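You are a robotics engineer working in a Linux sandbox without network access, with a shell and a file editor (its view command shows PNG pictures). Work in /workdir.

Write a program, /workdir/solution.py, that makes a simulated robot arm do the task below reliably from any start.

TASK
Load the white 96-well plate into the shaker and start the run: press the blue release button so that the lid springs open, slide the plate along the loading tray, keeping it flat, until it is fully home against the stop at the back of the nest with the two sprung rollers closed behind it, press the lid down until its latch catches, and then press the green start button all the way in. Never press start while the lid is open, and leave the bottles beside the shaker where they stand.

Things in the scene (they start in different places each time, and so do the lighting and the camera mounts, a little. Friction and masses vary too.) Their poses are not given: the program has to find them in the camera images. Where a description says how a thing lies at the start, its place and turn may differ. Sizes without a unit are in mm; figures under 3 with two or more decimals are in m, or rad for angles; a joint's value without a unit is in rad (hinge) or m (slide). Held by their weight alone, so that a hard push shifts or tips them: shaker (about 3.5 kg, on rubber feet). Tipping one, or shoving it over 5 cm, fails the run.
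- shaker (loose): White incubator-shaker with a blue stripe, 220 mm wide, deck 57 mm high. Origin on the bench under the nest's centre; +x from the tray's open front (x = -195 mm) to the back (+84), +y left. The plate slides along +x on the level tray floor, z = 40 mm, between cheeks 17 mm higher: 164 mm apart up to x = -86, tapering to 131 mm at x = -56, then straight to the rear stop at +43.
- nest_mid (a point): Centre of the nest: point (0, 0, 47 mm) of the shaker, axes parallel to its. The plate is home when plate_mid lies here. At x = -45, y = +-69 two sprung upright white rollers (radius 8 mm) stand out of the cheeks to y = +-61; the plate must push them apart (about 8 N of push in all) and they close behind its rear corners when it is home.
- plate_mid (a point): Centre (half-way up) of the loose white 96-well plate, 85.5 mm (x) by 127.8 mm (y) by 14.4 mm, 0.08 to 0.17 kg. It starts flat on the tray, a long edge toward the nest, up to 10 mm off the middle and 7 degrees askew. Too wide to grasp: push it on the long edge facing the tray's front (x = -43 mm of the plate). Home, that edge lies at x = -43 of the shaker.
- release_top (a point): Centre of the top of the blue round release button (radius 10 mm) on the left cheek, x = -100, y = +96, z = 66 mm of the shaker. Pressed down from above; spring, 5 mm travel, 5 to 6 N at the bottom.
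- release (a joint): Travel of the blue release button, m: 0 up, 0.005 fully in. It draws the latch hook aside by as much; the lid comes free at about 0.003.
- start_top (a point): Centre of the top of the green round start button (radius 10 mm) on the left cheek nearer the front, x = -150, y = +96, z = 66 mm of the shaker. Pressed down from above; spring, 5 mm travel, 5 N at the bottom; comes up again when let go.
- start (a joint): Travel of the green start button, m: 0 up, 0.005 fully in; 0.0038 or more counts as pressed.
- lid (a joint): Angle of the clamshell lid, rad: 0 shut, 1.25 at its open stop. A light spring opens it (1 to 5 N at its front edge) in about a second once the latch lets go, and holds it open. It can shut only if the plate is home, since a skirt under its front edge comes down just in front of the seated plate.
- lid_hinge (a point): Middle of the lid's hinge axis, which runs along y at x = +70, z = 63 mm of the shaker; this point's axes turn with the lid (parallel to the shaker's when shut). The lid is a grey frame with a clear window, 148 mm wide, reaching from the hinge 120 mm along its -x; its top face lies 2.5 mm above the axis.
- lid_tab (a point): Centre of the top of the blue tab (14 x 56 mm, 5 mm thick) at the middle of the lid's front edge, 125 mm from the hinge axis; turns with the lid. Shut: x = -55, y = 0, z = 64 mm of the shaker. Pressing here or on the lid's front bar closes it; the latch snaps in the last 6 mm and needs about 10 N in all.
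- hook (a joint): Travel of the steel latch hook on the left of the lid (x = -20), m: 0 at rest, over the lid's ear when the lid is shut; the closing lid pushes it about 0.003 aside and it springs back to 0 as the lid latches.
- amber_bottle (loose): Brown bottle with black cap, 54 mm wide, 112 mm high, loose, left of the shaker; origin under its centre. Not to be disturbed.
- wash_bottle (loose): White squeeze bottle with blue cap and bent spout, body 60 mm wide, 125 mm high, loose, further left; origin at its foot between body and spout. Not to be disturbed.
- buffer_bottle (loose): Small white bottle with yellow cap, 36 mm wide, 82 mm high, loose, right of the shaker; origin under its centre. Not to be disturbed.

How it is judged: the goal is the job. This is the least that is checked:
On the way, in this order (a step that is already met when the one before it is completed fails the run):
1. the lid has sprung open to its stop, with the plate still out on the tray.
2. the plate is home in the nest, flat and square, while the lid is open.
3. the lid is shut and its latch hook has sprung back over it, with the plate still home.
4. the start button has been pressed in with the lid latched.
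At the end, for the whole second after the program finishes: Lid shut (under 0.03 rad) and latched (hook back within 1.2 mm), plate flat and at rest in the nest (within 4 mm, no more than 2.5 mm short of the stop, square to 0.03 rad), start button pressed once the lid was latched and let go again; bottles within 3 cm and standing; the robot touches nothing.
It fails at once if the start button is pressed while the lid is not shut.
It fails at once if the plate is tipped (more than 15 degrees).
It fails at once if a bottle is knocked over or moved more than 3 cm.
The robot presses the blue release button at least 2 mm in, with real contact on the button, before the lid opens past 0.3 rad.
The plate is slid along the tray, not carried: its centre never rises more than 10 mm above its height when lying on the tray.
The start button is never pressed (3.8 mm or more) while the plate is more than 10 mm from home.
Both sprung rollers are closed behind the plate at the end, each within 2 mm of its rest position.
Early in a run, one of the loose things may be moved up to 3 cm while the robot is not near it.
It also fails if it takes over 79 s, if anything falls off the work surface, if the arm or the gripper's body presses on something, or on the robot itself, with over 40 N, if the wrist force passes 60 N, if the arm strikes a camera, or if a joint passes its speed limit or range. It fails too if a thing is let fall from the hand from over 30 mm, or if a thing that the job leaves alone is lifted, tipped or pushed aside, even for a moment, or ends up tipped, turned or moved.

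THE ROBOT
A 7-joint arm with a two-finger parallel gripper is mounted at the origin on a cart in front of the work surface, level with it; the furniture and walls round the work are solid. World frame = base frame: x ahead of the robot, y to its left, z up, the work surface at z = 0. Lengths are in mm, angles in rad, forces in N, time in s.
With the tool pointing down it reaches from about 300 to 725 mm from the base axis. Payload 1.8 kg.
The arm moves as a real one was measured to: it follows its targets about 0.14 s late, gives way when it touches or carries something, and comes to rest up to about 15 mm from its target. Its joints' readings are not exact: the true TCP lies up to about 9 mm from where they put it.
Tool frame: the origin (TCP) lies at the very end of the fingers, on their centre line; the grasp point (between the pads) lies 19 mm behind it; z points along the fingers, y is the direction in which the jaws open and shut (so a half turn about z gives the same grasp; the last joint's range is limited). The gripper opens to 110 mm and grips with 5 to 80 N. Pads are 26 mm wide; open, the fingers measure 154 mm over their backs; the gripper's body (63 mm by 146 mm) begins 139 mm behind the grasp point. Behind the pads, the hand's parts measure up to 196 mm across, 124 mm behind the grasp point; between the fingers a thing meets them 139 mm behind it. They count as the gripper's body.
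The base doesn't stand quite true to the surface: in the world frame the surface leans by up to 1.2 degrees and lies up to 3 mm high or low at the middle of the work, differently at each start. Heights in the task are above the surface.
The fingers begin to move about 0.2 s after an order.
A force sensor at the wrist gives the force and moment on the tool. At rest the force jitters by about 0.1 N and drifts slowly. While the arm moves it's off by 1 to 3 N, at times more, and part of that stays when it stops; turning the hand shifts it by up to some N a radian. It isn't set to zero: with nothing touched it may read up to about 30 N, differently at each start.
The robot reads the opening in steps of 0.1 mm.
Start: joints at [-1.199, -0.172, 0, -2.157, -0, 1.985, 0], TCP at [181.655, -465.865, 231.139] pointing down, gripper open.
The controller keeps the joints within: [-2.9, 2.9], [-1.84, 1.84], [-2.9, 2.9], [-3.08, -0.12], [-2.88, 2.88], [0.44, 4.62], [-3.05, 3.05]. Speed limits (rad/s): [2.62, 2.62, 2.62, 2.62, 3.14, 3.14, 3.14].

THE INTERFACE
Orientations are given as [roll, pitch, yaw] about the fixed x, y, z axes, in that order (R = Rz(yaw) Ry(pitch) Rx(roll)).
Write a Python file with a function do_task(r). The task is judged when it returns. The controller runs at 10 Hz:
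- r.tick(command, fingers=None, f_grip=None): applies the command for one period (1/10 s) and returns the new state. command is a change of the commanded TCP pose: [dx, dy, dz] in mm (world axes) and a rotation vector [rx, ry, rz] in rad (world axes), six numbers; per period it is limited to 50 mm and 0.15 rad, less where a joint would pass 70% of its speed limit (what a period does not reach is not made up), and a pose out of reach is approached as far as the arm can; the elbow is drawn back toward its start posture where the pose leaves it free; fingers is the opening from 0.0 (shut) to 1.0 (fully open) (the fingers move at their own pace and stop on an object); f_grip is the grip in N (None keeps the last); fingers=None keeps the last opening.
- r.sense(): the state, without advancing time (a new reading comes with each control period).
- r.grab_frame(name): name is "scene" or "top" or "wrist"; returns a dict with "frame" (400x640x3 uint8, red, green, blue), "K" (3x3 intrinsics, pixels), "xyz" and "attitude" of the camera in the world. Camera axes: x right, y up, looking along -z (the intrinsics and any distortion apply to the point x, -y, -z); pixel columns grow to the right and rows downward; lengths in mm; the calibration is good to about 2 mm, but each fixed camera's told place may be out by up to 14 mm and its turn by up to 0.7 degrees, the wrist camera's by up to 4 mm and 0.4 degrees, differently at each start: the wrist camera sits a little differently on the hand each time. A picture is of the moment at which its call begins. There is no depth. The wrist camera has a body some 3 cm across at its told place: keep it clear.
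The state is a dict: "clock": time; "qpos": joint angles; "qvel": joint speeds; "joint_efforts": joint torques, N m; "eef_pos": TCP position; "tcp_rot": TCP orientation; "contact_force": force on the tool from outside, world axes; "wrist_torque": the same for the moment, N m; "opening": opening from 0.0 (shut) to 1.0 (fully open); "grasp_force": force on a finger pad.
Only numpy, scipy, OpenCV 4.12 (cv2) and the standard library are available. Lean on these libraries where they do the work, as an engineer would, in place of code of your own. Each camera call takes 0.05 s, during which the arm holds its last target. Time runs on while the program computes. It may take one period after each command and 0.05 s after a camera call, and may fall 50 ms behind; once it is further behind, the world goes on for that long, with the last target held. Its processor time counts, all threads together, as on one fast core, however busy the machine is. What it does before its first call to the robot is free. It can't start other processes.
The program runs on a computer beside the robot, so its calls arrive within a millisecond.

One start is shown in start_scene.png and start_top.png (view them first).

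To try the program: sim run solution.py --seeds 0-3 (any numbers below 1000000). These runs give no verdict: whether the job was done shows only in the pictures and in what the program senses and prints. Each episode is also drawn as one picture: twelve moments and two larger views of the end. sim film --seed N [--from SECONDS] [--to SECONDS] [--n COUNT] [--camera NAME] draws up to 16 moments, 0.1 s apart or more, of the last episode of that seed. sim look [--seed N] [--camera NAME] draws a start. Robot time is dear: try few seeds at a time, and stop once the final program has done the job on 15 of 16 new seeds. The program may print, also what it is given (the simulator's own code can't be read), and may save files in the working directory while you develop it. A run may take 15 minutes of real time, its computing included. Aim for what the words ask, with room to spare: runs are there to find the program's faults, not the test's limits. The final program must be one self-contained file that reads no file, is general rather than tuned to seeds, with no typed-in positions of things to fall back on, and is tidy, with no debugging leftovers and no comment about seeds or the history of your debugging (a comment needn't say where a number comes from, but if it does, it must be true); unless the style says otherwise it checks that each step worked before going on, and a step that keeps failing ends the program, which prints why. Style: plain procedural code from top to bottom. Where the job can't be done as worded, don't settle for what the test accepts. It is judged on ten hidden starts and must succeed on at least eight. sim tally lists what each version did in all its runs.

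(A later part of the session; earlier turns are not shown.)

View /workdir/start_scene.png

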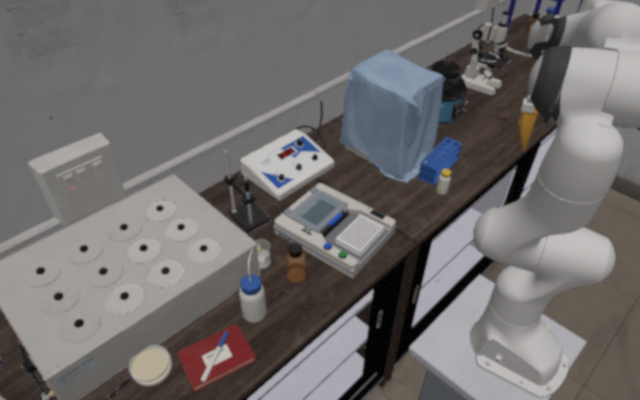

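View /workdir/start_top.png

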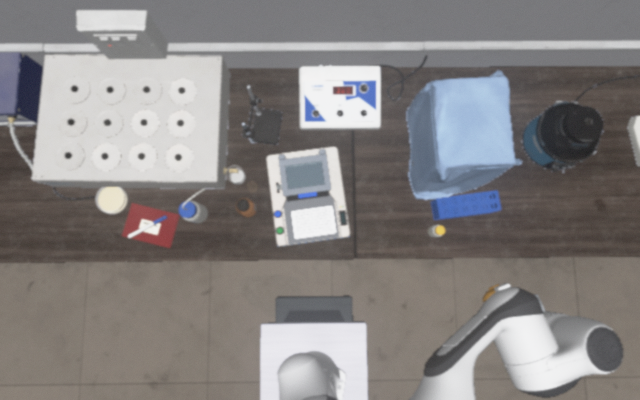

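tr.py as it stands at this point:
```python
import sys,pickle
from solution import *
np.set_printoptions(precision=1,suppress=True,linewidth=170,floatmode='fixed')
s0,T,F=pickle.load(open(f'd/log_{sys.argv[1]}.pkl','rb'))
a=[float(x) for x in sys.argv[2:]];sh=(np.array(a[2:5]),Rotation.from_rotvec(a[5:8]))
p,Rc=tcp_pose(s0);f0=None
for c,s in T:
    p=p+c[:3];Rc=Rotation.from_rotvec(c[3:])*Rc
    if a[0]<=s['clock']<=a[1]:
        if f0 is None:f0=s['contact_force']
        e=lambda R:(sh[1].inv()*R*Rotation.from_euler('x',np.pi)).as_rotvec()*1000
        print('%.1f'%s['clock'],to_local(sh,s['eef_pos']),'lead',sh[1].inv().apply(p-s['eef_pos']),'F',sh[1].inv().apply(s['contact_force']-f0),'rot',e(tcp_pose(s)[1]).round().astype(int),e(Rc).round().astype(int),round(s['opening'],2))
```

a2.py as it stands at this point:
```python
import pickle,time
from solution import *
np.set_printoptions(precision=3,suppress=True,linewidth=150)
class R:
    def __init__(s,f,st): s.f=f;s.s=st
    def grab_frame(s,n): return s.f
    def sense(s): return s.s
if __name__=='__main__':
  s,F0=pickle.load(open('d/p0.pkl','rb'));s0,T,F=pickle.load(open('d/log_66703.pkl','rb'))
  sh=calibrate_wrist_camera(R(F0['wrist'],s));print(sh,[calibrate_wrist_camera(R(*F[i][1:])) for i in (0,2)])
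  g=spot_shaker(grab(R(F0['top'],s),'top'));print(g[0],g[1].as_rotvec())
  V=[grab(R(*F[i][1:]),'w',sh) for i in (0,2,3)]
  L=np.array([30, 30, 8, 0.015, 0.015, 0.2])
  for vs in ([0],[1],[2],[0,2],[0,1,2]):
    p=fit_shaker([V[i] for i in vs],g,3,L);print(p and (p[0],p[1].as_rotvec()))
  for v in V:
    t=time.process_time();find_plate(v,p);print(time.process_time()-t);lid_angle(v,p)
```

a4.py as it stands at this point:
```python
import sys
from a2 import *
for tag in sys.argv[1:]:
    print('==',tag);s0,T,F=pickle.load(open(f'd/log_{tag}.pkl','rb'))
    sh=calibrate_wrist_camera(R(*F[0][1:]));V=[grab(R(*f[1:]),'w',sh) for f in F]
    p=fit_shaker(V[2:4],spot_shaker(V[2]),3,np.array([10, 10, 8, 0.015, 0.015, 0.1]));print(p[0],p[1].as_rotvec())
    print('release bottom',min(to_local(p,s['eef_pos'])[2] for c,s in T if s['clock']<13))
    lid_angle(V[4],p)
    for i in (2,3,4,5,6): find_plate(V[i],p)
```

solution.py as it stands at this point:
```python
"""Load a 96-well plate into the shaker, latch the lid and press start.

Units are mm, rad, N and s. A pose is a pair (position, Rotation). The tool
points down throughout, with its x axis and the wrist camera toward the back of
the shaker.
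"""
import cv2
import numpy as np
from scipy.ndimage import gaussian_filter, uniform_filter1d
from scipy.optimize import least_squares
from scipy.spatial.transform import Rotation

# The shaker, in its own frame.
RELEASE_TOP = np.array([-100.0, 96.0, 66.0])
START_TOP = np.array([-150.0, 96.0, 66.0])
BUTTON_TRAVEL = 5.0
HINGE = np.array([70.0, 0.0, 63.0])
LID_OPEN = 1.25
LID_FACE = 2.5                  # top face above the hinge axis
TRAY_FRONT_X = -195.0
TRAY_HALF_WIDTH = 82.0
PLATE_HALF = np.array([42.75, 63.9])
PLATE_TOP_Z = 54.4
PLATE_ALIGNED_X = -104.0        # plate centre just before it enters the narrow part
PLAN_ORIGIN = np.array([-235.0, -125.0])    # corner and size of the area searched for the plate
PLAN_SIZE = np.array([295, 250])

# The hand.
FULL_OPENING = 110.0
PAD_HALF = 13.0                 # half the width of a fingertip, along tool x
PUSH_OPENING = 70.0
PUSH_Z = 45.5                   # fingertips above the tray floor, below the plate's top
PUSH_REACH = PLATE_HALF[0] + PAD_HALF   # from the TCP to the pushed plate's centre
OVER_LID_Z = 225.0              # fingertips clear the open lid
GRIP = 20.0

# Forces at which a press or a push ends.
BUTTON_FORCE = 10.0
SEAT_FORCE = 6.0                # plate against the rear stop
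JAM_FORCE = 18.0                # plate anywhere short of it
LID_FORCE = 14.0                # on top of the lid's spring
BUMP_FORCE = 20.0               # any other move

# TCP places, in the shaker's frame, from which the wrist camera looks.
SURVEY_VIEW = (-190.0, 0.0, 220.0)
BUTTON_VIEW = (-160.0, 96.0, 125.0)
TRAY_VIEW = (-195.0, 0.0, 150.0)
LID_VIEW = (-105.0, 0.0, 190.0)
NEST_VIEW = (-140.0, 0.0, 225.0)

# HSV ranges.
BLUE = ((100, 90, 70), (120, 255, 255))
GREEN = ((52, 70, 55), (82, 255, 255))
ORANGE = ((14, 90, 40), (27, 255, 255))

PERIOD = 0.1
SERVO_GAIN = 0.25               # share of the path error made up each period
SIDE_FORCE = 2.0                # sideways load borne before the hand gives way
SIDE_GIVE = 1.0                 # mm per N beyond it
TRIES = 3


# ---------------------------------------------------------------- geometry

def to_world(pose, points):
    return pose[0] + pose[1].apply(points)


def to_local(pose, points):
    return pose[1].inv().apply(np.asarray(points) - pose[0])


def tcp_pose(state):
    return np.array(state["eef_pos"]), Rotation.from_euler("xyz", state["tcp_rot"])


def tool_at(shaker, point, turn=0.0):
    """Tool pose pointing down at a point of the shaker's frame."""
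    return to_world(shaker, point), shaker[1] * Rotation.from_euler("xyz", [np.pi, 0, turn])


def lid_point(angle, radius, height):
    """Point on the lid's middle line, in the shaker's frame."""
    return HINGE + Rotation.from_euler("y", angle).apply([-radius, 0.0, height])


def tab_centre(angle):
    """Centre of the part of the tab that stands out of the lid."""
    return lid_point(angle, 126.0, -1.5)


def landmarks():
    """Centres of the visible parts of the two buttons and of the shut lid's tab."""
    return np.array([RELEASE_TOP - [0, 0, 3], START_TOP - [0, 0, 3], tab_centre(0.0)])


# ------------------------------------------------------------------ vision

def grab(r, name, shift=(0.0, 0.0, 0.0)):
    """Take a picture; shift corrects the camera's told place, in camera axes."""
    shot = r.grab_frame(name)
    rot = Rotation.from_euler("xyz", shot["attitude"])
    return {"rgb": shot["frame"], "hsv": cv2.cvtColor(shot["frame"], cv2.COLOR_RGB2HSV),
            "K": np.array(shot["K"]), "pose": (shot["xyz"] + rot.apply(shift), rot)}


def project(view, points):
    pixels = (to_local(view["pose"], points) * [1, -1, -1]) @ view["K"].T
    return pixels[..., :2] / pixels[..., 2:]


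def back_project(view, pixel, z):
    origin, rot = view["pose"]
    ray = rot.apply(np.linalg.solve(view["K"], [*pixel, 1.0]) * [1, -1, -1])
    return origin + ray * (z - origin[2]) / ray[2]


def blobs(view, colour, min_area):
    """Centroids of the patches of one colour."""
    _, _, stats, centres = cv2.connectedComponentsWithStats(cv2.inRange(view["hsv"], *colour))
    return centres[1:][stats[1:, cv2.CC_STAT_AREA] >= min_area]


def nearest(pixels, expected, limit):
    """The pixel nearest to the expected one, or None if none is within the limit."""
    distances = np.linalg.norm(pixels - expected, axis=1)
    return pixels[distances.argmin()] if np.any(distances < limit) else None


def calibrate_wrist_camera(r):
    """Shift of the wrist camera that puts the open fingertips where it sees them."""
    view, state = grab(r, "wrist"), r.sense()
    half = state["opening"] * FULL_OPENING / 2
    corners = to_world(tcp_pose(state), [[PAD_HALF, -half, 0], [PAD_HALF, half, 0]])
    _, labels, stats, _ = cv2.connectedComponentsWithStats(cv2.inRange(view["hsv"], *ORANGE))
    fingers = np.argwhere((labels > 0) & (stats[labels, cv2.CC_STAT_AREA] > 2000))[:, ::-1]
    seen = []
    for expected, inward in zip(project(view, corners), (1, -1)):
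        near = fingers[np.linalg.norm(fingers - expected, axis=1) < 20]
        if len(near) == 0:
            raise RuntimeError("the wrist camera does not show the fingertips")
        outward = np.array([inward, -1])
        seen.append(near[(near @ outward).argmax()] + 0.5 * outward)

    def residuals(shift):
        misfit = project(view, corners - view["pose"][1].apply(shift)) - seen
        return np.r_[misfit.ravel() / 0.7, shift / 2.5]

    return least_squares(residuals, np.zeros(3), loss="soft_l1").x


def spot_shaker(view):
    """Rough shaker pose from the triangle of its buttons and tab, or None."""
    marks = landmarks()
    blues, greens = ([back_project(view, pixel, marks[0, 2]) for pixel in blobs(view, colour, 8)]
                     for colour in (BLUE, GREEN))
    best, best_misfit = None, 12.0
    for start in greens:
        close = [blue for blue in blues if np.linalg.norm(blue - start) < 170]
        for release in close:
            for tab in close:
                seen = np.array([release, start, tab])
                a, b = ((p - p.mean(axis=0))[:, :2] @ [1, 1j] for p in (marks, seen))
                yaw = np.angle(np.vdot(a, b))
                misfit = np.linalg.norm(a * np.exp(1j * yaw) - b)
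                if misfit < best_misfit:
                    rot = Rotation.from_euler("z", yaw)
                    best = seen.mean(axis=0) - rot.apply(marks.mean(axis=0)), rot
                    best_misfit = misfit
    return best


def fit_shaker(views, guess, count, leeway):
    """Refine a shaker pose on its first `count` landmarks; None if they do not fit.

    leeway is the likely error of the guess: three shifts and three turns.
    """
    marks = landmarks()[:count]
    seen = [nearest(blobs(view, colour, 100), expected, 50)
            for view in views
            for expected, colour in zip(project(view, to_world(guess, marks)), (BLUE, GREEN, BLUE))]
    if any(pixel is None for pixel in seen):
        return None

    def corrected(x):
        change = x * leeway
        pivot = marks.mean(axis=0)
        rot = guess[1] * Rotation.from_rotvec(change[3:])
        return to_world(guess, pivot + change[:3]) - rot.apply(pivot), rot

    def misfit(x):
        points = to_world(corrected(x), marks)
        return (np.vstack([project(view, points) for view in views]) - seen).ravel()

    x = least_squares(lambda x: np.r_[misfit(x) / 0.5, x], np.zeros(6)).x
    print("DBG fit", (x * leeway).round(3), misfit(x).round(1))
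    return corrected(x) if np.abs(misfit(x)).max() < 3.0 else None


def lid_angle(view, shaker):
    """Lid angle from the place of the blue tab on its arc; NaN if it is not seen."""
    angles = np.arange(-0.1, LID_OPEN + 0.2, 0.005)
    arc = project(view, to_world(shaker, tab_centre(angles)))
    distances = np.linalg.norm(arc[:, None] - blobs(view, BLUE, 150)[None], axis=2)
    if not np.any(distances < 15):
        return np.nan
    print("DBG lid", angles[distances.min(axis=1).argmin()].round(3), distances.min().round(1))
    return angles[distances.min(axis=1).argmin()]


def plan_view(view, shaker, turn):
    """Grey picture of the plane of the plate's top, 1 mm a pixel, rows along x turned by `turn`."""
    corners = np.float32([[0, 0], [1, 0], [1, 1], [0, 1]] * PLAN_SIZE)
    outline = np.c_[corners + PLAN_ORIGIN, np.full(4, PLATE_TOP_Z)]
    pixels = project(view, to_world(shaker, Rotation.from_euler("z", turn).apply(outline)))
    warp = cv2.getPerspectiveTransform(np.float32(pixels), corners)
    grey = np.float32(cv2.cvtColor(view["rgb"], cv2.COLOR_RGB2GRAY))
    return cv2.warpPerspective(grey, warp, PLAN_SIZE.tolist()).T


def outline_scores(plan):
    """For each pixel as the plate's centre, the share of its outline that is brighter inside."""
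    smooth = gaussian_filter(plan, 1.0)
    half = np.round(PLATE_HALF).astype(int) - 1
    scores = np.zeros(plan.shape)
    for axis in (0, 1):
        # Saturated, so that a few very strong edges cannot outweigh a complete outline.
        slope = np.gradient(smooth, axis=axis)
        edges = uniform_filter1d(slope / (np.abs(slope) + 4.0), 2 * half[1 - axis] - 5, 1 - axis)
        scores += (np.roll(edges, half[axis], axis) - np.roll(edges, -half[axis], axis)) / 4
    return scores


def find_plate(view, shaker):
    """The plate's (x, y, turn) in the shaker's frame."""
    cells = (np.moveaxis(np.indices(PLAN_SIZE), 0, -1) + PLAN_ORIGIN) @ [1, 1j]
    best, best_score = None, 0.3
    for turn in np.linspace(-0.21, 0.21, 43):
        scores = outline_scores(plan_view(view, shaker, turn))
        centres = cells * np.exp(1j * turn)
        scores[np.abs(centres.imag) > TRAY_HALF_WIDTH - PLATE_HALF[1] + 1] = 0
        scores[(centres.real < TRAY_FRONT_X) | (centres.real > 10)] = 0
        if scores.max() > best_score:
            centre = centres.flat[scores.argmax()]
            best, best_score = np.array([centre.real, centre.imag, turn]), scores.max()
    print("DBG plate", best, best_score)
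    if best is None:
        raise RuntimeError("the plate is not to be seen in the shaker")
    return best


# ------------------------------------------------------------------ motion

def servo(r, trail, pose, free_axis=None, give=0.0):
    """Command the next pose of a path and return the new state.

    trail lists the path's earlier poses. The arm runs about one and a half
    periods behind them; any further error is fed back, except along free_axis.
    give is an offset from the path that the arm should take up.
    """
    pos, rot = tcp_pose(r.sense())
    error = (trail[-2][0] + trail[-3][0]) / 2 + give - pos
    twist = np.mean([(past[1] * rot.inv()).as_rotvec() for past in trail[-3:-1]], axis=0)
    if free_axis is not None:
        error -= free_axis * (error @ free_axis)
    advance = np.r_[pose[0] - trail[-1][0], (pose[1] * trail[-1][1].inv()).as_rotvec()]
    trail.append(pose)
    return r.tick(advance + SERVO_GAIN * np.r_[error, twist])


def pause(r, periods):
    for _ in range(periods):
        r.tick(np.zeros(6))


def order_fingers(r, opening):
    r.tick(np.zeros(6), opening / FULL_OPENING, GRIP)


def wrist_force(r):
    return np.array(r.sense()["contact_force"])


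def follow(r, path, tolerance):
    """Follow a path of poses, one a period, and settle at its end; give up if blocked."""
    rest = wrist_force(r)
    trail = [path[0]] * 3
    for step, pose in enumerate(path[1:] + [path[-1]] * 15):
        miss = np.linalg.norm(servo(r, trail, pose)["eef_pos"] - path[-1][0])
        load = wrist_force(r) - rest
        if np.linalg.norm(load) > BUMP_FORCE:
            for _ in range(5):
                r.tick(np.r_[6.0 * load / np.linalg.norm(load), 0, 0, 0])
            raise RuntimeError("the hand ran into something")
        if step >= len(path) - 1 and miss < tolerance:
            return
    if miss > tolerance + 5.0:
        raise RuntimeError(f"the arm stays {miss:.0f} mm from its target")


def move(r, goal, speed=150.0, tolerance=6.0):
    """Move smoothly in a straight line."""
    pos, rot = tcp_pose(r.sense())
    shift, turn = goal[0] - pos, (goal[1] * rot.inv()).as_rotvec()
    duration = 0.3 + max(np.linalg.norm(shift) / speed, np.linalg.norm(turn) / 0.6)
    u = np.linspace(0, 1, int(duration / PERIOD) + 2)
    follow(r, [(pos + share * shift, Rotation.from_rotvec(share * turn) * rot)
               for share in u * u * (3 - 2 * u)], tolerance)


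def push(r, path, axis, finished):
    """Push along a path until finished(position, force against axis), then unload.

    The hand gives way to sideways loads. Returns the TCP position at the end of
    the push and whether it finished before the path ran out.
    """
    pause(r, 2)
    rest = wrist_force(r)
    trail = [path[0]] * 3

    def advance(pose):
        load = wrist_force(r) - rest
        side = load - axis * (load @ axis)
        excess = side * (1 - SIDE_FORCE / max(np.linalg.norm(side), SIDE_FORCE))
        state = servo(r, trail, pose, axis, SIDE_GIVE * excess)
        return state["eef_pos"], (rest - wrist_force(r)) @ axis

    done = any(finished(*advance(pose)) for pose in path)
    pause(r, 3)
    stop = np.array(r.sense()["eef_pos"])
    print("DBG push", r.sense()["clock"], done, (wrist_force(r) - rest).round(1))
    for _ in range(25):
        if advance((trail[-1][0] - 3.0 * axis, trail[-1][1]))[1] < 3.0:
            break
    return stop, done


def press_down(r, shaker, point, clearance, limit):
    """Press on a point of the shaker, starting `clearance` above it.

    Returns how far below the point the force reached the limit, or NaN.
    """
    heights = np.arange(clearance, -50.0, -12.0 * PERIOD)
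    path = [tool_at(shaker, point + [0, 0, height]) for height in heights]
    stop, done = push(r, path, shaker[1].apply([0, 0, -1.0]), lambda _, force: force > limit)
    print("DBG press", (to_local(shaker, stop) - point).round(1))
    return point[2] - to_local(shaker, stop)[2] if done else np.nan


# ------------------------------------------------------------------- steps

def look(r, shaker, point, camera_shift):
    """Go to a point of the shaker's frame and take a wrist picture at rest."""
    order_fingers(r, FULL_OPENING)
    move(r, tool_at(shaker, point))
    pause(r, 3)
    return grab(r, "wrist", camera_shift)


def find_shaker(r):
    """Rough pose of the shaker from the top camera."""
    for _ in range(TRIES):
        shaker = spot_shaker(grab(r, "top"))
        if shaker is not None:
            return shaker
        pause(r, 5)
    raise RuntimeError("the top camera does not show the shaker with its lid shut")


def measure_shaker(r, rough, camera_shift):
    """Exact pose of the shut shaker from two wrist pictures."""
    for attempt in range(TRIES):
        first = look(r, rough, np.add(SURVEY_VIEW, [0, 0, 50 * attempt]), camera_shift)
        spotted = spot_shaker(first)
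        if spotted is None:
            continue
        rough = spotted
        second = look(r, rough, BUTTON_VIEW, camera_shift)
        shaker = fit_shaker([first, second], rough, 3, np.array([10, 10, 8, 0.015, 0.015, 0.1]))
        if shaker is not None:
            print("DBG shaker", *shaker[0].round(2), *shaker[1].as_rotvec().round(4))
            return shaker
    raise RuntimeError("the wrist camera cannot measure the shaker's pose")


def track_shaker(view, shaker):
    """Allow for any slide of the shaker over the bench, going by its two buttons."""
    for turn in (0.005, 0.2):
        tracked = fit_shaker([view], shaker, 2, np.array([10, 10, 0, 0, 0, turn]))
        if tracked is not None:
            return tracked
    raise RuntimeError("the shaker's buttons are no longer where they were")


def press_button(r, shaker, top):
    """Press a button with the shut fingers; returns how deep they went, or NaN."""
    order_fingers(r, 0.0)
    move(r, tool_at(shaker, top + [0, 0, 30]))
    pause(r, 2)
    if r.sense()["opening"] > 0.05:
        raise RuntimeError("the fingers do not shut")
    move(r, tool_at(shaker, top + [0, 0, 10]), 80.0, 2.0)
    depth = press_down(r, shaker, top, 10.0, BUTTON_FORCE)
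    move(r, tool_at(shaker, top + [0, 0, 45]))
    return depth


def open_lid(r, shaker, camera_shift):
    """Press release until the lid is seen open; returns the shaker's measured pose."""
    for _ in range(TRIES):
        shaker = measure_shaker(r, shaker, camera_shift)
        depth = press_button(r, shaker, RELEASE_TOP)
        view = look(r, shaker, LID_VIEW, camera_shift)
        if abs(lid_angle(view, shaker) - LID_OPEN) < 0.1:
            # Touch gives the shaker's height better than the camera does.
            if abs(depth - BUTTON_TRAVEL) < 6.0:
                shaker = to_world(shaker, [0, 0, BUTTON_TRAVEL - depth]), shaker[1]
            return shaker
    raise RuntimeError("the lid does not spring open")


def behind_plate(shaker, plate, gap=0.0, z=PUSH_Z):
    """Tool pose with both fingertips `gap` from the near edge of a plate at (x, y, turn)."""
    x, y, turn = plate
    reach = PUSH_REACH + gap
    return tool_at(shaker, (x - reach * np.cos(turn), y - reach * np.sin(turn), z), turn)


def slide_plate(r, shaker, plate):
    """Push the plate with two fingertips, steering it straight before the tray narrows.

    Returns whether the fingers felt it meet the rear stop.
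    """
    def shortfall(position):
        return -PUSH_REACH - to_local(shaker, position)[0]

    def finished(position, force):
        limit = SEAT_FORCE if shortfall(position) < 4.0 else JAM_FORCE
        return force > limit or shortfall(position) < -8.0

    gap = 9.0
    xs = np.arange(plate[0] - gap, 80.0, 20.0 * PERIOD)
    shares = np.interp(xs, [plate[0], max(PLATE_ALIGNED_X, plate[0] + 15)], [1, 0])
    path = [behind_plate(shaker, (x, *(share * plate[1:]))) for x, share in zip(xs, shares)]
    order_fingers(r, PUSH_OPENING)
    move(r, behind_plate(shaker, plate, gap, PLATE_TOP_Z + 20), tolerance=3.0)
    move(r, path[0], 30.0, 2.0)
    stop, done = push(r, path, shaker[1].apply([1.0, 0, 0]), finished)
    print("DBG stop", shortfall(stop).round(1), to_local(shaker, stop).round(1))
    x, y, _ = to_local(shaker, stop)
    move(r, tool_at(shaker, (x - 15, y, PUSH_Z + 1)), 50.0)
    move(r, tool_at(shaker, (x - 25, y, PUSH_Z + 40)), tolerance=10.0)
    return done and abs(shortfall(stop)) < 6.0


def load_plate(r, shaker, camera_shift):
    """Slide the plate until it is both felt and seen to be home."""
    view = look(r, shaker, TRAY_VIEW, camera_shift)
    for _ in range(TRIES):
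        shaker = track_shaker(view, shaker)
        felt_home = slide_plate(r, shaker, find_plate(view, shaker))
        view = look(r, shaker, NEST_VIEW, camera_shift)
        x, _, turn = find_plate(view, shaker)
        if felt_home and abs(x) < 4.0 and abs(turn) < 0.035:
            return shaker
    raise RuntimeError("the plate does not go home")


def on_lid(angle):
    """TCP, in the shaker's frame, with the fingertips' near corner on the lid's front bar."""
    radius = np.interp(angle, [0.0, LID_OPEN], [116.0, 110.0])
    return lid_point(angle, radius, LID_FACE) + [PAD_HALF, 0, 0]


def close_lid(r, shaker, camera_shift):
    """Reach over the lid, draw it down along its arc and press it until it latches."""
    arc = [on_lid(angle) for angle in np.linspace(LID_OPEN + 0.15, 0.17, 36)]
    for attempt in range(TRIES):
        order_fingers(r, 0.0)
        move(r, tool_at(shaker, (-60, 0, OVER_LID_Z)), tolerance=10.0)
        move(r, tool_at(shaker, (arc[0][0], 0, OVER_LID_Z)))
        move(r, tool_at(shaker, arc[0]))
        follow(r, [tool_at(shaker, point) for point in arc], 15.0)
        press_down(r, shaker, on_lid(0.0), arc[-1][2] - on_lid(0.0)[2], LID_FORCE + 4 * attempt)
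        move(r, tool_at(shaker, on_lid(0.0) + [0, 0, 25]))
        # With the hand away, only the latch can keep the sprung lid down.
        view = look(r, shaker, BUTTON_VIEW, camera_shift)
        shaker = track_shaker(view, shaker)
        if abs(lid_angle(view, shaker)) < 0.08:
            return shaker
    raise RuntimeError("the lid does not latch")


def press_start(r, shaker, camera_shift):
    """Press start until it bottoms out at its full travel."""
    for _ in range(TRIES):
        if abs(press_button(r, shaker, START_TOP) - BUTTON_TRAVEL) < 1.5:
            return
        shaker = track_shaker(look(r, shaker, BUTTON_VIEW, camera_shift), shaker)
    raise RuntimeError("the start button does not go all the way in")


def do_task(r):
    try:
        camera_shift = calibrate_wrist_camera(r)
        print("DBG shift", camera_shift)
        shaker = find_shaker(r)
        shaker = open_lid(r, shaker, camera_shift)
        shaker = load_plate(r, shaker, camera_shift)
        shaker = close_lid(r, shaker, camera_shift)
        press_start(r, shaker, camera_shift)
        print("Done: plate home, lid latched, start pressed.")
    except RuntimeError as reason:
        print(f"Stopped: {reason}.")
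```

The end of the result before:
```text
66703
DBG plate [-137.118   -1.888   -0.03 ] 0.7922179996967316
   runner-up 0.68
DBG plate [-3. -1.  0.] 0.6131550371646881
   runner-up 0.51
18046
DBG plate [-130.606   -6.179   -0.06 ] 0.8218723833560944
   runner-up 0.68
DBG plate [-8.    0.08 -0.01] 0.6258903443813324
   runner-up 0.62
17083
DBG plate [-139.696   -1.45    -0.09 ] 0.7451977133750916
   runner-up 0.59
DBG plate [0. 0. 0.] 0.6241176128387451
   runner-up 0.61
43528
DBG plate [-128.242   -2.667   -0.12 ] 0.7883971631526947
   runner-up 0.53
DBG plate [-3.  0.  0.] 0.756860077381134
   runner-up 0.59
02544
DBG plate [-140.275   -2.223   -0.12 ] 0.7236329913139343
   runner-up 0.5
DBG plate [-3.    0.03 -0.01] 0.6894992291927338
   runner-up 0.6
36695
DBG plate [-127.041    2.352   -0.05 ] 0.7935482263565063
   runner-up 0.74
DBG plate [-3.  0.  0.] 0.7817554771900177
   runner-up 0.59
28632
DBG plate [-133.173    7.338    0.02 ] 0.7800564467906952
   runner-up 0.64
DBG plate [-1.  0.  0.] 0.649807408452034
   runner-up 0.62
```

```bash
cd /workdir; cp solution.py s_bak.py; for cfg in "1.0 10.0" "1.0 20.0" "0.6 15.0"; do set -- $cfg; echo "## $cfg"; sed "s/gaussian_filter(plan, 1.0)/gaussian_filter(plan, $1)/; s/np.abs(slope) + 4.0/np.abs(slope) + $2/; s/None, 0.3/None, 0.2/" s_bak.py > solution.py; python3 -B a5.py 66703 18046 17083 43528 02544 36695 28632 | sed -E 's/DBG plate//; s/(0\.[0-9]{2})[0-9]{5,}/\1/' | paste - - - - -; rm -rf __pycache__; done
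```

```text
## 1.0 10.0
66703	 [-137.118   -1.888   -0.03 ] 0.60	   runner-up 0.52	 [-1. -1.  0.] 0.43	   runner-up 0.42
18046	 [-130.606   -6.179   -0.06 ] 0.65	   runner-up 0.53	 [ 0.    0.   -0.01] 0.52	   runner-up 0.5
17083	 [-139.696   -1.45    -0.09 ] 0.54	   runner-up 0.43	 [ 0.    0.   -0.01] 0.53	   runner-up 0.5
43528	 [-128.242   -2.667   -0.12 ] 0.59	   runner-up 0.38	 [-3.  0.  0.] 0.56	   runner-up 0.44
02544	 [-140.136   -2.632   -0.11 ] 0.51	   runner-up 0.4	 [0. 0. 0.] 0.54	   runner-up 0.52
36695	 [-127.041    2.352   -0.05 ] 0.60	   runner-up 0.56	 [-3.  0.  0.] 0.60	   runner-up 0.45
28632	 [-133.173    7.338    0.02 ] 0.58	   runner-up 0.49	 [-1.  0.  0.] 0.54	   runner-up 0.49
## 1.0 20.0
66703	 [-137.118   -1.888   -0.03 ] 0.43	   runner-up 0.38	 [-1. -1.  0.] 0.31	   runner-up 0.3
18046	 [-130.336   -5.793   -0.04 ] 0.48	   runner-up 0.4	 [ 0.    0.   -0.01] 0.42	   runner-up 0.38
17083	 [-139.696   -1.45    -0.09 ] 0.37	   runner-up 0.31	 [ 0.    0.   -0.01] 0.43	   runner-up 0.38
43528	 [-128.242   -2.667   -0.12 ] 0.42	   runner-up 0.29	 [-1.  0.  0.] 0.40	   runner-up 0.37
02544	 [-140.136   -2.632   -0.11 ] 0.34	   runner-up 0.32	 [0. 0. 0.] 0.43	   runner-up 0.4
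36695	 [-127.041    2.352   -0.05 ] 0.43	   runner-up 0.41	 [-3.  0.  0.] 0.44	   runner-up 0.35
28632	 [-133.173    7.338    0.02 ] 0.41	   runner-up 0.36	 [-1.  0.  0.] 0.44	   runner-up 0.37
## 0.6 15.0
66703	 [-137.118   -1.888   -0.03 ] 0.52	   runner-up 0.46	 [-1. -1.  0.] 0.39	   runner-up 0.38
18046	 [-130.606   -6.179   -0.06 ] 0.58	   runner-up 0.48	 [ 0.    0.   -0.01] 0.50	   runner-up 0.46
17083	 [-139.696   -1.45    -0.09 ] 0.44	   runner-up 0.37	 [ 0.    0.   -0.01] 0.50	   runner-up 0.46
43528	 [-128.242   -2.667   -0.12 ] 0.52	   runner-up 0.35	 [-1.  0.  0.] 0.47	   runner-up 0.46
02544	 [-140.136   -2.632   -0.11 ] 0.43	   runner-up 0.37	 [0. 0. 0.] 0.52	   runner-up 0.5
36695	 [-127.041    2.352   -0.05 ] 0.53	   runner-up 0.5	 [0. 0. 0.] 0.50	   runner-up 0.47
28632	 [-133.173    7.338    0.02 ] 0.50	   runner-up 0.44	 [0. 0. 0.] 0.52	   runner-up 0.46
```

```bash
cd /workdir; python3 - <<'E'
s=open('s_bak.py').read()
s=s.replace("np.abs(slope) + 4.0","np.abs(slope) + 8.0").replace("gaussian_filter(plan, 1.0)","gaussian_filter(plan, 0.8)").replace("None, 0.3","None, 0.2")
s=s.replace("scores += (np.roll(edges, half[axis], axis) - np.roll(edges, -half[axis], axis)) / 4",
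"""near, far = np.roll(edges, half[axis], axis), -np.roll(edges, -half[axis], axis)
        scores += (near + far + 2 * np.minimum(near, far)) / 8""")
s=s.replace('''    """For each pixel as the plate's centre, the share of its outline that is brighter inside."""''','''    """For each pixel as the plate's centre, how well its outline shows, bright inside (at most 1).

    Of two opposite sides the fainter counts most.
    """''')
open('solution.py','w').write(s)
E
python3 -B a5.py 66703 18046 17083 43528 02544 36695 28632 | sed -E 's/DBG plate//; s/(0\.[0-9]{2})[0-9]{5,}/\1/' | paste - - - - -;  python3 tr.py 43528 18.5 31.5 629.55 -75.13 8.8 -0.0102 -0.006 0.1931 | awk 'NR%3==0'; cat solution.py wrap.py > t.py; sim run t.py --seeds 8-10
```

```text
66703	 [-137.118   -1.888   -0.03 ] 0.65	   runner-up 0.5	 [-3. -1.  0.] 0.37	   runner-up 0.34
18046	 [-130.336   -5.793   -0.04 ] 0.69	   runner-up 0.54	 [-8.  0.  0.] 0.45	   runner-up 0.45
17083	 [-139.429   -1.251   -0.07 ] 0.58	   runner-up 0.43	 [0. 0. 0.] 0.46	   runner-up 0.44
43528	 [-128.242   -2.667   -0.12 ] 0.65	   runner-up 0.4	 [-3.  0.  0.] 0.57	   runner-up 0.43
02544	 [-140.275   -2.223   -0.12 ] 0.55	   runner-up 0.37	 [-3.    0.03 -0.01] 0.50	   runner-up 0.44
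36695	 [-127.041    2.352   -0.05 ] 0.65	   runner-up 0.59	 [-3.  0.  0.] 0.59	   runner-up 0.43
28632	 [-133.083    7.67     0.01 ] 0.63	   runner-up 0.47	 [-1.  0.  0.] 0.48	   runner-up 0.46
18.7 [-191.9    3.5   72.5] lead [-3.0 -0.0  2.4] F [0.1 0.2 0.1] rot [  -2    1 -111] [  -1   -1 -128] 0.64
19.0 [-193.7    4.0   70.6] lead [-1.5 -0.4 -8.3] F [0.1 0.2 0.4] rot [  -1    3 -112] [   0   -2 -128] 0.64
19.3 [-195.1    4.4   57.7] lead [ 0.8 -1.2 -9.8] F [ 0.6 -0.4  0.6] rot [  -2    1 -112] [   1   -4 -126] 0.64
19.6 [-194.6    3.8   45.2] lead [ 1.5 -1.0 -2.7] F [ 0.3  0.4 -0.0] rot [  -1    4 -113] [   2   -5 -125] 0.64
19.9 [-194.1    3.5   43.5] lead [ 2.0 -0.7  0.4] F [-0.1  0.3  0.4] rot [  -2    3 -113] [   3   -8 -123] 0.64
20.2 [-193.9    3.5   43.5] lead [ 2.2 -0.5  1.8] F [0.1 0.4 0.2] rot [  -2    2 -113] [   5  -10 -122] 0.64
20.5 [-193.8    3.7   43.5] lead [ 2.3 -0.6  2.3] F [0.0 0.3 0.1] rot [  -1    2 -114] [   5  -11 -121] 0.64
20.8 [-193.3    4.1   43.6] lead [ 5.8 -1.0  3.6] F [-0.2  0.1  0.1] rot [  -1    1 -114] [   6  -12 -119] 0.64
21.1 [-189.0    4.3   46.0] lead [ 7.5 -1.9  2.3] F [-0.3  0.3 -0.1] rot [  -2   -5 -111] [   7  -12 -112] 0.64
21.4 [-182.7    3.0   48.6] lead [ 7.0 -1.7 -1.8] F [-0.3  0.5  0.3] rot [  -6  -12 -102] [ 10  -6 -83] 0.64
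21.7 [-177.5    1.5   46.2] lead [ 7.7 -0.8 -1.3] F [-0.9  0.4  0.0] rot [ -3  -5 -72] [ 14   2 -50] 0.64
22.0 [-171.3    0.2   44.6] lead [7.5 0.2 0.3] F [0.4 1.0 0.5] rot [ -2   1 -40] [ 16   4 -20] 0.64
22.3 [-165.4   -0.4   44.8] lead [7.5 0.7 0.8] F [ 0.1  0.0 -0.1] rot [ -1   2 -12] [17  3  5] 0.64
22.6 [-159.7   -0.5   45.2] lead [7.8 1.3 0.7] F [-0.0  0.6 -0.0] rot [ 0  1 -2] [17  2  6] 0.64
22.9 [-154.0   -0.6   45.5] lead [8.1 1.8 0.6] F [-0.2  0.0 -0.3] rot [0 0 2] [17  1  6] 0.64
23.2 [-148.3   -0.8   45.4] lead [8.4 2.5 0.6] F [0.1 0.7 0.1] rot [1 0 5] [17  1  4] 0.64
23.5 [-145.9   -0.2   45.3] lead [12.1  2.4  0.8] F [-2.0  0.8  0.9] rot [4 6 7] [16  0 -1] 0.64
23.8 [-145.3    0.0   45.2] lead [17.5  2.2  1.0] F [-4.3  0.5  1.9] rot [ 6 11  8] [12 -6 -7] 0.64
24.1 [-145.0    0.1   45.2] lead [23.1  2.2  1.3] F [-6.4  0.3  2.9] rot [ 7 12  6] [  8 -15 -13] 0.64
24.4 [-144.7    0.2   45.2] lead [28.9  1.9  2.2] F [-8.6  0.3  3.1] rot [ 7 13  2] [  3 -24 -17] 0.64
24.7 [-144.1    0.4   45.3] lead [34.2  1.4  3.2] F [-8.0  0.1  2.4] rot [ 7 13  0] [ -2 -34 -19] 0.64
25.0 [-123.7    0.7   46.8] lead [19.8  0.8  1.6] F [-1.9 -1.5 -0.5] rot [ -4 -17  -3] [ -5 -37 -18] 0.64
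25.3 [-113.0   -0.3   45.7] lead [15.1  1.3  1.8] F [-2.0  0.5 -0.9] rot [ -6 -21  -2] [ -1 -23 -16] 0.64
25.6 [-106.4   -0.0   45.2] lead [14.5  1.2  2.4] F [-2.0  0.5 -0.9] rot [ -1 -10  -2] [  2 -10 -16] 0.64
25.9 [-99.5   0.2  45.2] lead [13.6  0.8  2.6] F [-1.8  0.2 -0.1] rot [ 2 -2 -2] [  1  -5 -15] 0.64
26.2 [-93.1   0.4  45.2] lead [13.2  0.4  2.8] F [-2.3  0.5 -0.5] rot [ 3 -1 -2] [  0  -4 -14] 0.64
26.5 [-86.9   0.6  45.2] lead [13.0 -0.2  2.9] F [-2.6 -0.0 -0.5] rot [ 3 -1 -2] [ -3  -3 -13] 0.64
26.8 [-80.7   0.7  45.3] lead [12.8 -0.9  2.9] F [-1.9 -0.1 -0.6] rot [ 3 -1 -2] [ -5  -3 -12] 0.64
27.1 [-74.4   0.8  45.4] lead [12.6 -1.6  2.9] F [-2.1  0.5 -0.5] rot [ 3 -1 -2] [ -7  -2 -11] 0.64
27.4 [-68.1   0.9  45.4] lead [12.3 -2.3  2.9] F [-2.1  0.1 -0.7] rot [ 3 -1 -2] [ -9  -1 -11] 0.64
27.7 [-61.6   0.9  45.5] lead [11.8 -3.1  2.9] F [-1.2 -0.2 -0.6] rot [ 3 -2 -1] [-12  -1 -10] 0.64
28.0 [-56.3   1.4  46.3] lead [12.5 -4.4  1.6] F [-3.1  0.5  1.0] rot [ 3  3 -3] [-14   1  -9] 0.64
28.3 [-56.1   1.3  46.4] lead [18.3 -5.4  0.9] F [-5.3  0.4  2.1] rot [ 4 12 -3] [-16  -3  -8] 0.64
28.6 [-55.9   1.3  46.4] lead [22.1 -6.1  0.6] F [-7.1  0.9  3.2] rot [ 4 16 -2] [-18 -10  -7] 0.64
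28.9 [-56.0   1.3  46.4] lead [19.1 -6.3  0.6] F [-6.8  1.3  3.4] rot [ 4 16 -2] [-19 -14  -6] 0.64
29.2 [-56.1   0.9  45.8] lead [10.3 -6.5  1.5] F [-5.9  1.7  2.9] rot [ 4 15 -3] [-22 -26  -5] 0.64
29.5 [-56.4  -1.8  40.4] lead [ 1.6 -3.6  8.4] F [-3.2  0.5  1.2] rot [-2  1 -7] [-23 -34  -3] 0.64
29.8 [-56.6  -2.3  41.0] lead [-4.1 -2.0 10.3] F [-0.5  0.1 -0.2] rot [ -7 -14  -8] [-21 -32   0] 0.64
30.1 [-57.8  -2.4  45.1] lead [-13.1   0.8   9.1] F [-0.3 -0.1  0.2] rot [ -9 -19  -8] [-15 -20   5] 0.64
30.4 [-65.7  -0.3  47.0] lead [-12.8   0.9   7.4] F [ 0.1  0.5 -0.7] rot [ -8 -14  -5] [-8 -7 10] 0.64
30.7 [-71.8   0.7  52.1] lead [-12.9   0.3  21.5] F [-0.1  0.4 -0.2] rot [-5 -3 -2] [-5 -3 12] 0.64
31.0 [-78.6   0.3  79.5] lead [-11.7   1.3  14.6] F [-0.6  0.5 -0.5] rot [-5  1  1] [-2 -2 12] 0.64
31.3 [-81.1   0.5  90.7] lead [-9.9  1.3  6.1] F [ 0.1 -0.1  0.2] rot [-7 -3  1] [-1 -3 11] 0.64
seed 8: ran (58.37 s, 0.37 s of it while the program computed)
  peaks (forces smoothed over 0.04 s; joint_speed as a share of its limit): {'wrist_N': 16.1, 'joint_speed': 0.27}
  printed:
    DBG shift [ 1.778  2.354 -1.867]
    DBG fit [-0.486  0.349  3.524 -0.016 -0.008 -0.002] [-0.7  0.2 -0.6  0.1 -1.1  0.7  0.9 -0.4  1.1 -0.5 -0.1  0.1]
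    DBG shaker 604.67 -33.78 5.9 -0.0151 -0.0094 0.116
    DBG push 10.9 True [-3.9 -0.  10.8]
    DBG press [-0.4 -0.  -4.8]
    DBG lid 1.255 1.6
    DBG fit [ 0.258 -0.116  0.     0.     0.    -0.   ] [-0.1  0.2  0.1 -0.2]
    DBG plate [-128.122   -2.158   -0.03 ] 0.6236636638641357
    DBG push 29.5 True [-6.3 -1.3  2.7]
    DBG stop -0.1 [-55.6   0.8  45.5]
    DBG plate [-1.  0.  0.] 0.7947111427783966
    DBG push 44.975 True [-5.9  0.2 14.6]
    DBG press [-0.5  0.3 -4.2]
    DBG fit [-0.527  1.168  0.     0.     0.    -0.   ] [-0.   0.2  0.1 -0.2]
    DBG lid 0.015 0.6
    DBG push 55.325 True [-4.1 -0.1 11. ]
    DBG press [-1.6  0.  -4.5]
    Done: plate home, lid latched, start pressed.
    LOG 10657
seed 9: ran (57.65 s, 0.65 s of it while the program computed)
  peaks (forces smoothed over 0.04 s; joint_speed as a share of its limit): {'wrist_N': 17.29, 'joint_speed': 0.28}
  printed:
    DBG shift [-1.231  0.894 -3.188]
    DBG fit [-0.416  0.156  4.082 -0.009 -0.005 -0.001] [-0.5  0.3 -0.4  0.1 -0.9  0.8  0.7 -0.4  0.7 -0.5  0.  -0.1]
    DBG shaker 614.64 -63.73 5.66 -0.0092 -0.0052 0.1142
    DBG push 11.0333 True [-4.   0.1 11.7]
    DBG press [-0.4 -0.  -5.8]
    DBG lid 1.255 0.7
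    DBG fit [-0.132  0.02   0.     0.     0.    -0.   ] [-0.   0.2  0.  -0.2]
    DBG plate [-130.635    7.706    0.11 ] 0.5507717132568359
    DBG push 28.725 True [-6.3 -0.9  3.2]
    DBG stop 0.1 [-55.8   1.4  46.5]
    DBG plate [-1.  0.  0.] 0.7457642555236816
    DBG push 44.2667 True [-6.8 -0.  15.1]
    DBG press [-1.5  0.1 -3.4]
    DBG fit [-0.312  0.718  0.     0.     0.    -0.   ] [-0.   0.1  0.  -0.1]
    DBG lid 0.02 0.3
    DBG push 54.6167 True [-4.1 -0.1 11. ]
    DBG press [-1.7  0.1 -4.3]
    Done: plate home, lid latched, start pressed.
    LOG 37727
seed 10: ran (55.7 s, 0.6 s of it while the program computed)
  peaks (forces smoothed over 0.04 s; joint_speed as a share of its limit): {'wrist_N': 17.03, 'joint_speed': 0.32}
  printed:
    DBG shift [3.071 2.461 0.426]
    DBG fit [-0.374 -0.474  5.383 -0.005 -0.003 -0.   ] [-0.3  0.1 -0.2  0.2 -0.3  0.4  0.2 -0.2  0.4 -0.2 -0.  -0.1]
    DBG shaker 633.05 -77.46 6.52 -0.0054 -0.0027 -0.1344
    DBG push 11.2667 True [-4.  -0.1 10.9]
    DBG press [-0.6 -1.  -4.8]
    DBG lid 1.255 3.7
    DBG fit [ 0.077 -0.256  0.     0.     0.    -0.   ] [-0.   0.1  0.  -0.1]
    DBG plate [-133.891   -6.721    0.08 ] 0.639423131942749
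    DBG push 28.2917 True [-6.2  2.2  3. ]
    DBG stop -0.4 [-55.3  -0.7  46.7]
    DBG plate [-2.  0.  0.] 0.7345824241638184
    DBG push 43.8667 True [-6.7  1.1 15.3]
    DBG press [-2.1  0.6 -4.1]
    DBG fit [-0.179  0.729  0.     0.     0.    -0.   ] [-0.1 -0.1  0.1  0.1]
    DBG lid 0.005 0.4
    DBG push 52.5167 True [-3.4 -0.2 10.7]
    DBG press [-0.2 -0.  -4.4]
    Done: plate home, lid latched, start pressed.
    LOG 56248
seed 8 drawn, picture: /workdir/pics/film_12_8.png
seed 9 drawn, picture: /workdir/pics/film_12_9.png
seed 10 drawn, picture: /workdir/pics/film_12_10.png
3 run
```

```bash
cd /workdir; python3 - <<'E'
s=open('solution.py').read()
s=s.replace('''    """Command the next pose of a path and return the new state.
''','''    """Command the next pose of a path; returns the command that was sent.
''').replace('''    return r.tick(advance + SERVO_GAIN * np.r_[error, twist])
''','''    command = advance + SERVO_GAIN * np.r_[error, twist]
    r.tick(command)
    return command
''').replace('''        miss = np.linalg.norm(servo(r, trail, pose)["eef_pos"] - path[-1][0])
''','''        servo(r, trail, pose)
        miss = np.linalg.norm(r.sense()["eef_pos"] - path[-1][0])
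''')
a=s.index("\n    def advance(pose):");b=s.index("    return stop, done")
s=s[:a]+'''    commands, load = [], np.zeros(3)
    for pose in path:
        side = load - axis * (load @ axis)
        excess = side * (1 - SIDE_FORCE / max(np.linalg.norm(side), SIDE_FORCE))
        commands.append(servo(r, trail, pose, axis, SIDE_GIVE * excess))
        load = wrist_force(r) - rest
        done = finished(r.sense()["eef_pos"], -load @ axis)
        if done:
            break
    pause(r, 3)
    stop = np.array(r.sense()["eef_pos"])
    print("DBG push", r.sense()["clock"], done, (wrist_force(r) - rest).round(1))
    # The arm is springy: taking the commands back in reverse relaxes it the way it was loaded.
    while len(commands) >= 2 and (rest - wrist_force(r)) @ axis > 3.0:
        r.tick(-commands.pop() - commands.pop())
'''+s[b:]
s=s.replace("abs(x) < 4.0 and abs(turn) < 0.035","abs(x) < 4.5 and abs(turn) < 0.035")
open('solution.py','w').write(s)
E
cat solution.py wrap.py > t.py; sim run t.py --seeds 11-12 | tee o.txt
cat > a6.py <<'E'
import sys,io,contextlib
from a2 import *
def zoom(v,p,x0,y0,z,h=20,k=5):
    g=np.arange(h,-h,-1/k);X,Y=np.meshgrid(g+x0,g+y0,indexing='ij')
    u=project(v,to_world(p,np.c_[X.ravel(),Y.ravel(),np.full(X.size,z)])).reshape(*X.shape,2).astype(np.float32)
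    return cv2.remap(v['rgb'][:,:,::-1].copy(),u,None,cv2.INTER_CUBIC)
o=[]
for tag in sys.argv[1:]:
    s0,T,F=pickle.load(open(f'd/log_{tag}.pkl','rb'))
    sh=calibrate_wrist_camera(R(*F[0][1:]));V=[grab(R(*f[1:]),'w',sh) for f in F]
    with contextlib.redirect_stdout(io.StringIO()):
        p=fit_shaker(V[2:4],spot_shaker(V[2]),3,np.array([10, 10, 8, 0.015, 0.015, 0.1]))
        P={i:track_shaker(V[i],p) for i in(3,5,6,7)}
    o.append(np.hstack([zoom(V[i],P[i],-45,y,55) for y in(65,-65) for i in(5,6)]+[zoom(V[i],P[i],-20,85,66) for i in(3,7)]))
cv2.imwrite('m.png',np.vstack(o))
E
python3 a6.py 10657 37727 56248 $(grep LOG o.txt | awk '{print $2}')
python3 tr.py $(grep LOG o.txt | awk '{print $2}' | head -1) 27 31 $(grep 'DBG shaker' o.txt | head -1 | cut -d' ' -f7-) | awk 'NR%2==0'
```

View /workdir/m.png

```text
seed 11: ran (56.91 s, 0.61 s of it while the program computed)
  peaks (forces smoothed over 0.04 s; joint_speed as a share of its limit): {'wrist_N': 17.11, 'joint_speed': 0.29}
  printed:
    DBG shift [-1.121  3.559  0.374]
    DBG fit [-0.41   0.852 -0.041 -0.018 -0.014 -0.005] [-0.5  0.2 -0.7  0.1 -0.8  0.8  0.8 -0.5  1.  -0.3 -0.1 -0.1]
    DBG shaker 620.47 -71.94 3.01 -0.0192 -0.0119 -0.1847
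    DBG push 11.3 True [-4.   0.  11.5]
    DBG press [-0.5 -0.9 -4.3]
    DBG lid 1.245 2.3
    DBG fit [ 0.133 -0.032  0.     0.     0.    -0.   ] [-0.  0.  0. -0.]
    DBG plate [-138.797    8.509   -0.09 ] 0.7004058957099915
    DBG push 28.7 True [-6.2  1.7  2.6]
    DBG stop -0.3 [-55.5   0.3  45.6]
    DBG plate [-1.  0.  0.] 0.7511245012283325
    DBG push 44.1917 True [-6.6  1.7 15.4]
    DBG press [-1.1  0.2 -3.6]
    DBG fit [-0.476  1.074  0.     0.     0.    -0.001] [-0.1 -0.   0.1  0. ]
    DBG lid 0.01 0.5
    DBG push 53.4417 True [-1.8  1.1 10.4]
    DBG press [ 1.3  1.4 -5. ]
    Done: plate home, lid latched, start pressed.
    LOG 58580
seed 12: ran (57.1 s, 0.5 s of it while the program computed)
  peaks (forces smoothed over 0.04 s; joint_speed as a share of its limit): {'wrist_N': 16.9, 'joint_speed': 0.29}
  printed:
    DBG shift [ 1.233  0.508 -4.485]
    DBG fit [-0.609 -0.089  4.661 -0.012 -0.011 -0.003] [-0.2  0.1 -0.4  0.3 -0.6  0.8  0.5 -0.6  0.5  0.  -0.  -0.3]
    DBG shaker 623.86 -32.49 7.09 -0.0127 -0.0105 -0.1272
    DBG push 11.675 True [-3.8 -0.5 11.2]
    DBG press [-0.3 -0.9 -5.7]
    DBG lid 1.24 2.2
    DBG fit [ 0.166 -0.211  0.     0.     0.     0.   ] [ 0.1  0.1 -0.1 -0.1]
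    DBG plate [-135.847   -5.16    -0.08 ] 0.670562207698822
    DBG push 29.1417 True [-6.4  0.9  2.4]
    DBG stop -0.3 [-55.5  -0.8  44.9]
    DBG plate [-1.  0.  0.] 0.7922936379909515
    DBG push 44.2 True [-6.7  1.3 14.9]
    DBG press [-1.8  0.3 -2.3]
    DBG fit [-0.612  0.809  0.     0.     0.    -0.   ] [-0.1 -0.1  0.1  0.1]
    DBG lid 0.02 0.2
    DBG push 53.55 True [-0.9  0.  10.7]
    DBG press [ 1.2  1.3 -5.5]
    Done: plate home, lid latched, start pressed.
    LOG 93100
seed 11 drawn, picture: /workdir/pics/film_14_11.png
seed 12 drawn, picture: /workdir/pics/film_14_12.png
2 run
27.1 [-72.3  -0.1  46.0] lead [11.7  1.8  1.0] F [ 0.0 -0.4 -0.2] rot [0 0 0] [17 -1  5] 0.64
27.3 [-68.3  -0.1  46.0] lead [11.7  1.8  1.0] F [-0.1 -0.7 -0.2] rot [0 0 0] [18 -1  5] 0.64
27.5 [-64.3  -0.1  46.1] lead [11.8  1.9  1.1] F [ 0.0 -0.6 -0.3] rot [0 0 0] [18 -1  5] 0.64
27.7 [-59.7  -0.1  46.1] lead [11.1  1.9  1.1] F [ 1.0  0.2 -0.5] rot [ 0 -1  0] [18 -1  5] 0.64
27.9 [-55.6   0.2  46.2] lead [11.1  1.5  0.9] F [-0.6 -0.1  0.5] rot [ 0  1 -1] [18  1  5] 0.64
28.1 [-55.5   0.3  46.2] lead [15.0  1.4  0.9] F [-2.3 -0.0  1.4] rot [ 0  9 -1] [18 -1  6] 0.64
28.3 [-55.4   0.2  46.2] lead [18.8  1.2  0.9] F [-3.7 -0.0  2.0] rot [-1 14 -1] [18 -6  6] 0.64
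28.5 [-55.3   0.2  46.3] lead [20.8  1.2  1.0] F [-4.4  0.1  2.2] rot [ 0 16  0] [19 -9  6] 0.64
28.7 [-55.3   0.2  46.3] lead [20.8  1.2  1.0] F [-4.5  0.2  2.2] rot [-1 17  0] [19 -9  6] 0.64
28.9 [-55.5   0.2  46.2] lead [12.9  1.5  0.9] F [-2.9  0.1  1.8] rot [-1 17  0] [18  0  5] 0.64
29.1 [-55.6   0.2  46.2] lead [5.0 1.6 1.0] F [-2.5  0.0  1.3] rot [-1 17  0] [18 -1  5] 0.64
29.3 [-55.9   0.2  45.4] lead [0.2 1.5 1.8] F [ 0.4  0.4 -0.1] rot [ 0 16  0] [18 -2  5] 0.64
29.5 [-56.0   0.3  43.0] lead [-5.9  1.4  5.2] F [ 1.0 -0.1 -0.3] rot [ 0 11  0] [18 -9  5] 0.64
29.7 [-56.7   0.6  41.0] lead [-13.2   1.1   9.8] F [ 2.5 -0.1 -0.6] rot [2 0 0] [ 18 -14   5] 0.64
29.9 [-64.2   0.6  43.4] lead [-10.9   0.9  10.3] F [ 2.3  0.3 -0.7] rot [2 0 1] [ 17 -12   5] 0.64
30.1 [-69.1   0.7  47.2] lead [-8.3  0.7 10.4] F [ 1.3  0.1 -0.8] rot [ 3 -2  2] [ 16 -12   5] 0.64
30.3 [-69.9   0.8  53.5] lead [-12.1   0.4  20.4] F [ 1.5  0.3 -1.2] rot [ 4 -8  2] [ 14 -11   4] 0.64
30.5 [-73.6   0.7  69.7] lead [-14.1   0.2  21.3] F [ 0.9  0.6 -1.6] rot [ 4 -5  3] [12 -7  3] 0.64
30.7 [-77.7   0.7  87.1] lead [-12.0   0.0   7.1] F [ 1.6 -0.2  0.3] rot [ 4 -6  3] [10 -4  1] 0.64
30.9 [-80.5   0.6  90.7] lead [-10.2   0.1   5.9] F [ 2.1 -0.1 -0.6] rot [ 4 -7  4] [10 -4  1] 0.64
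```

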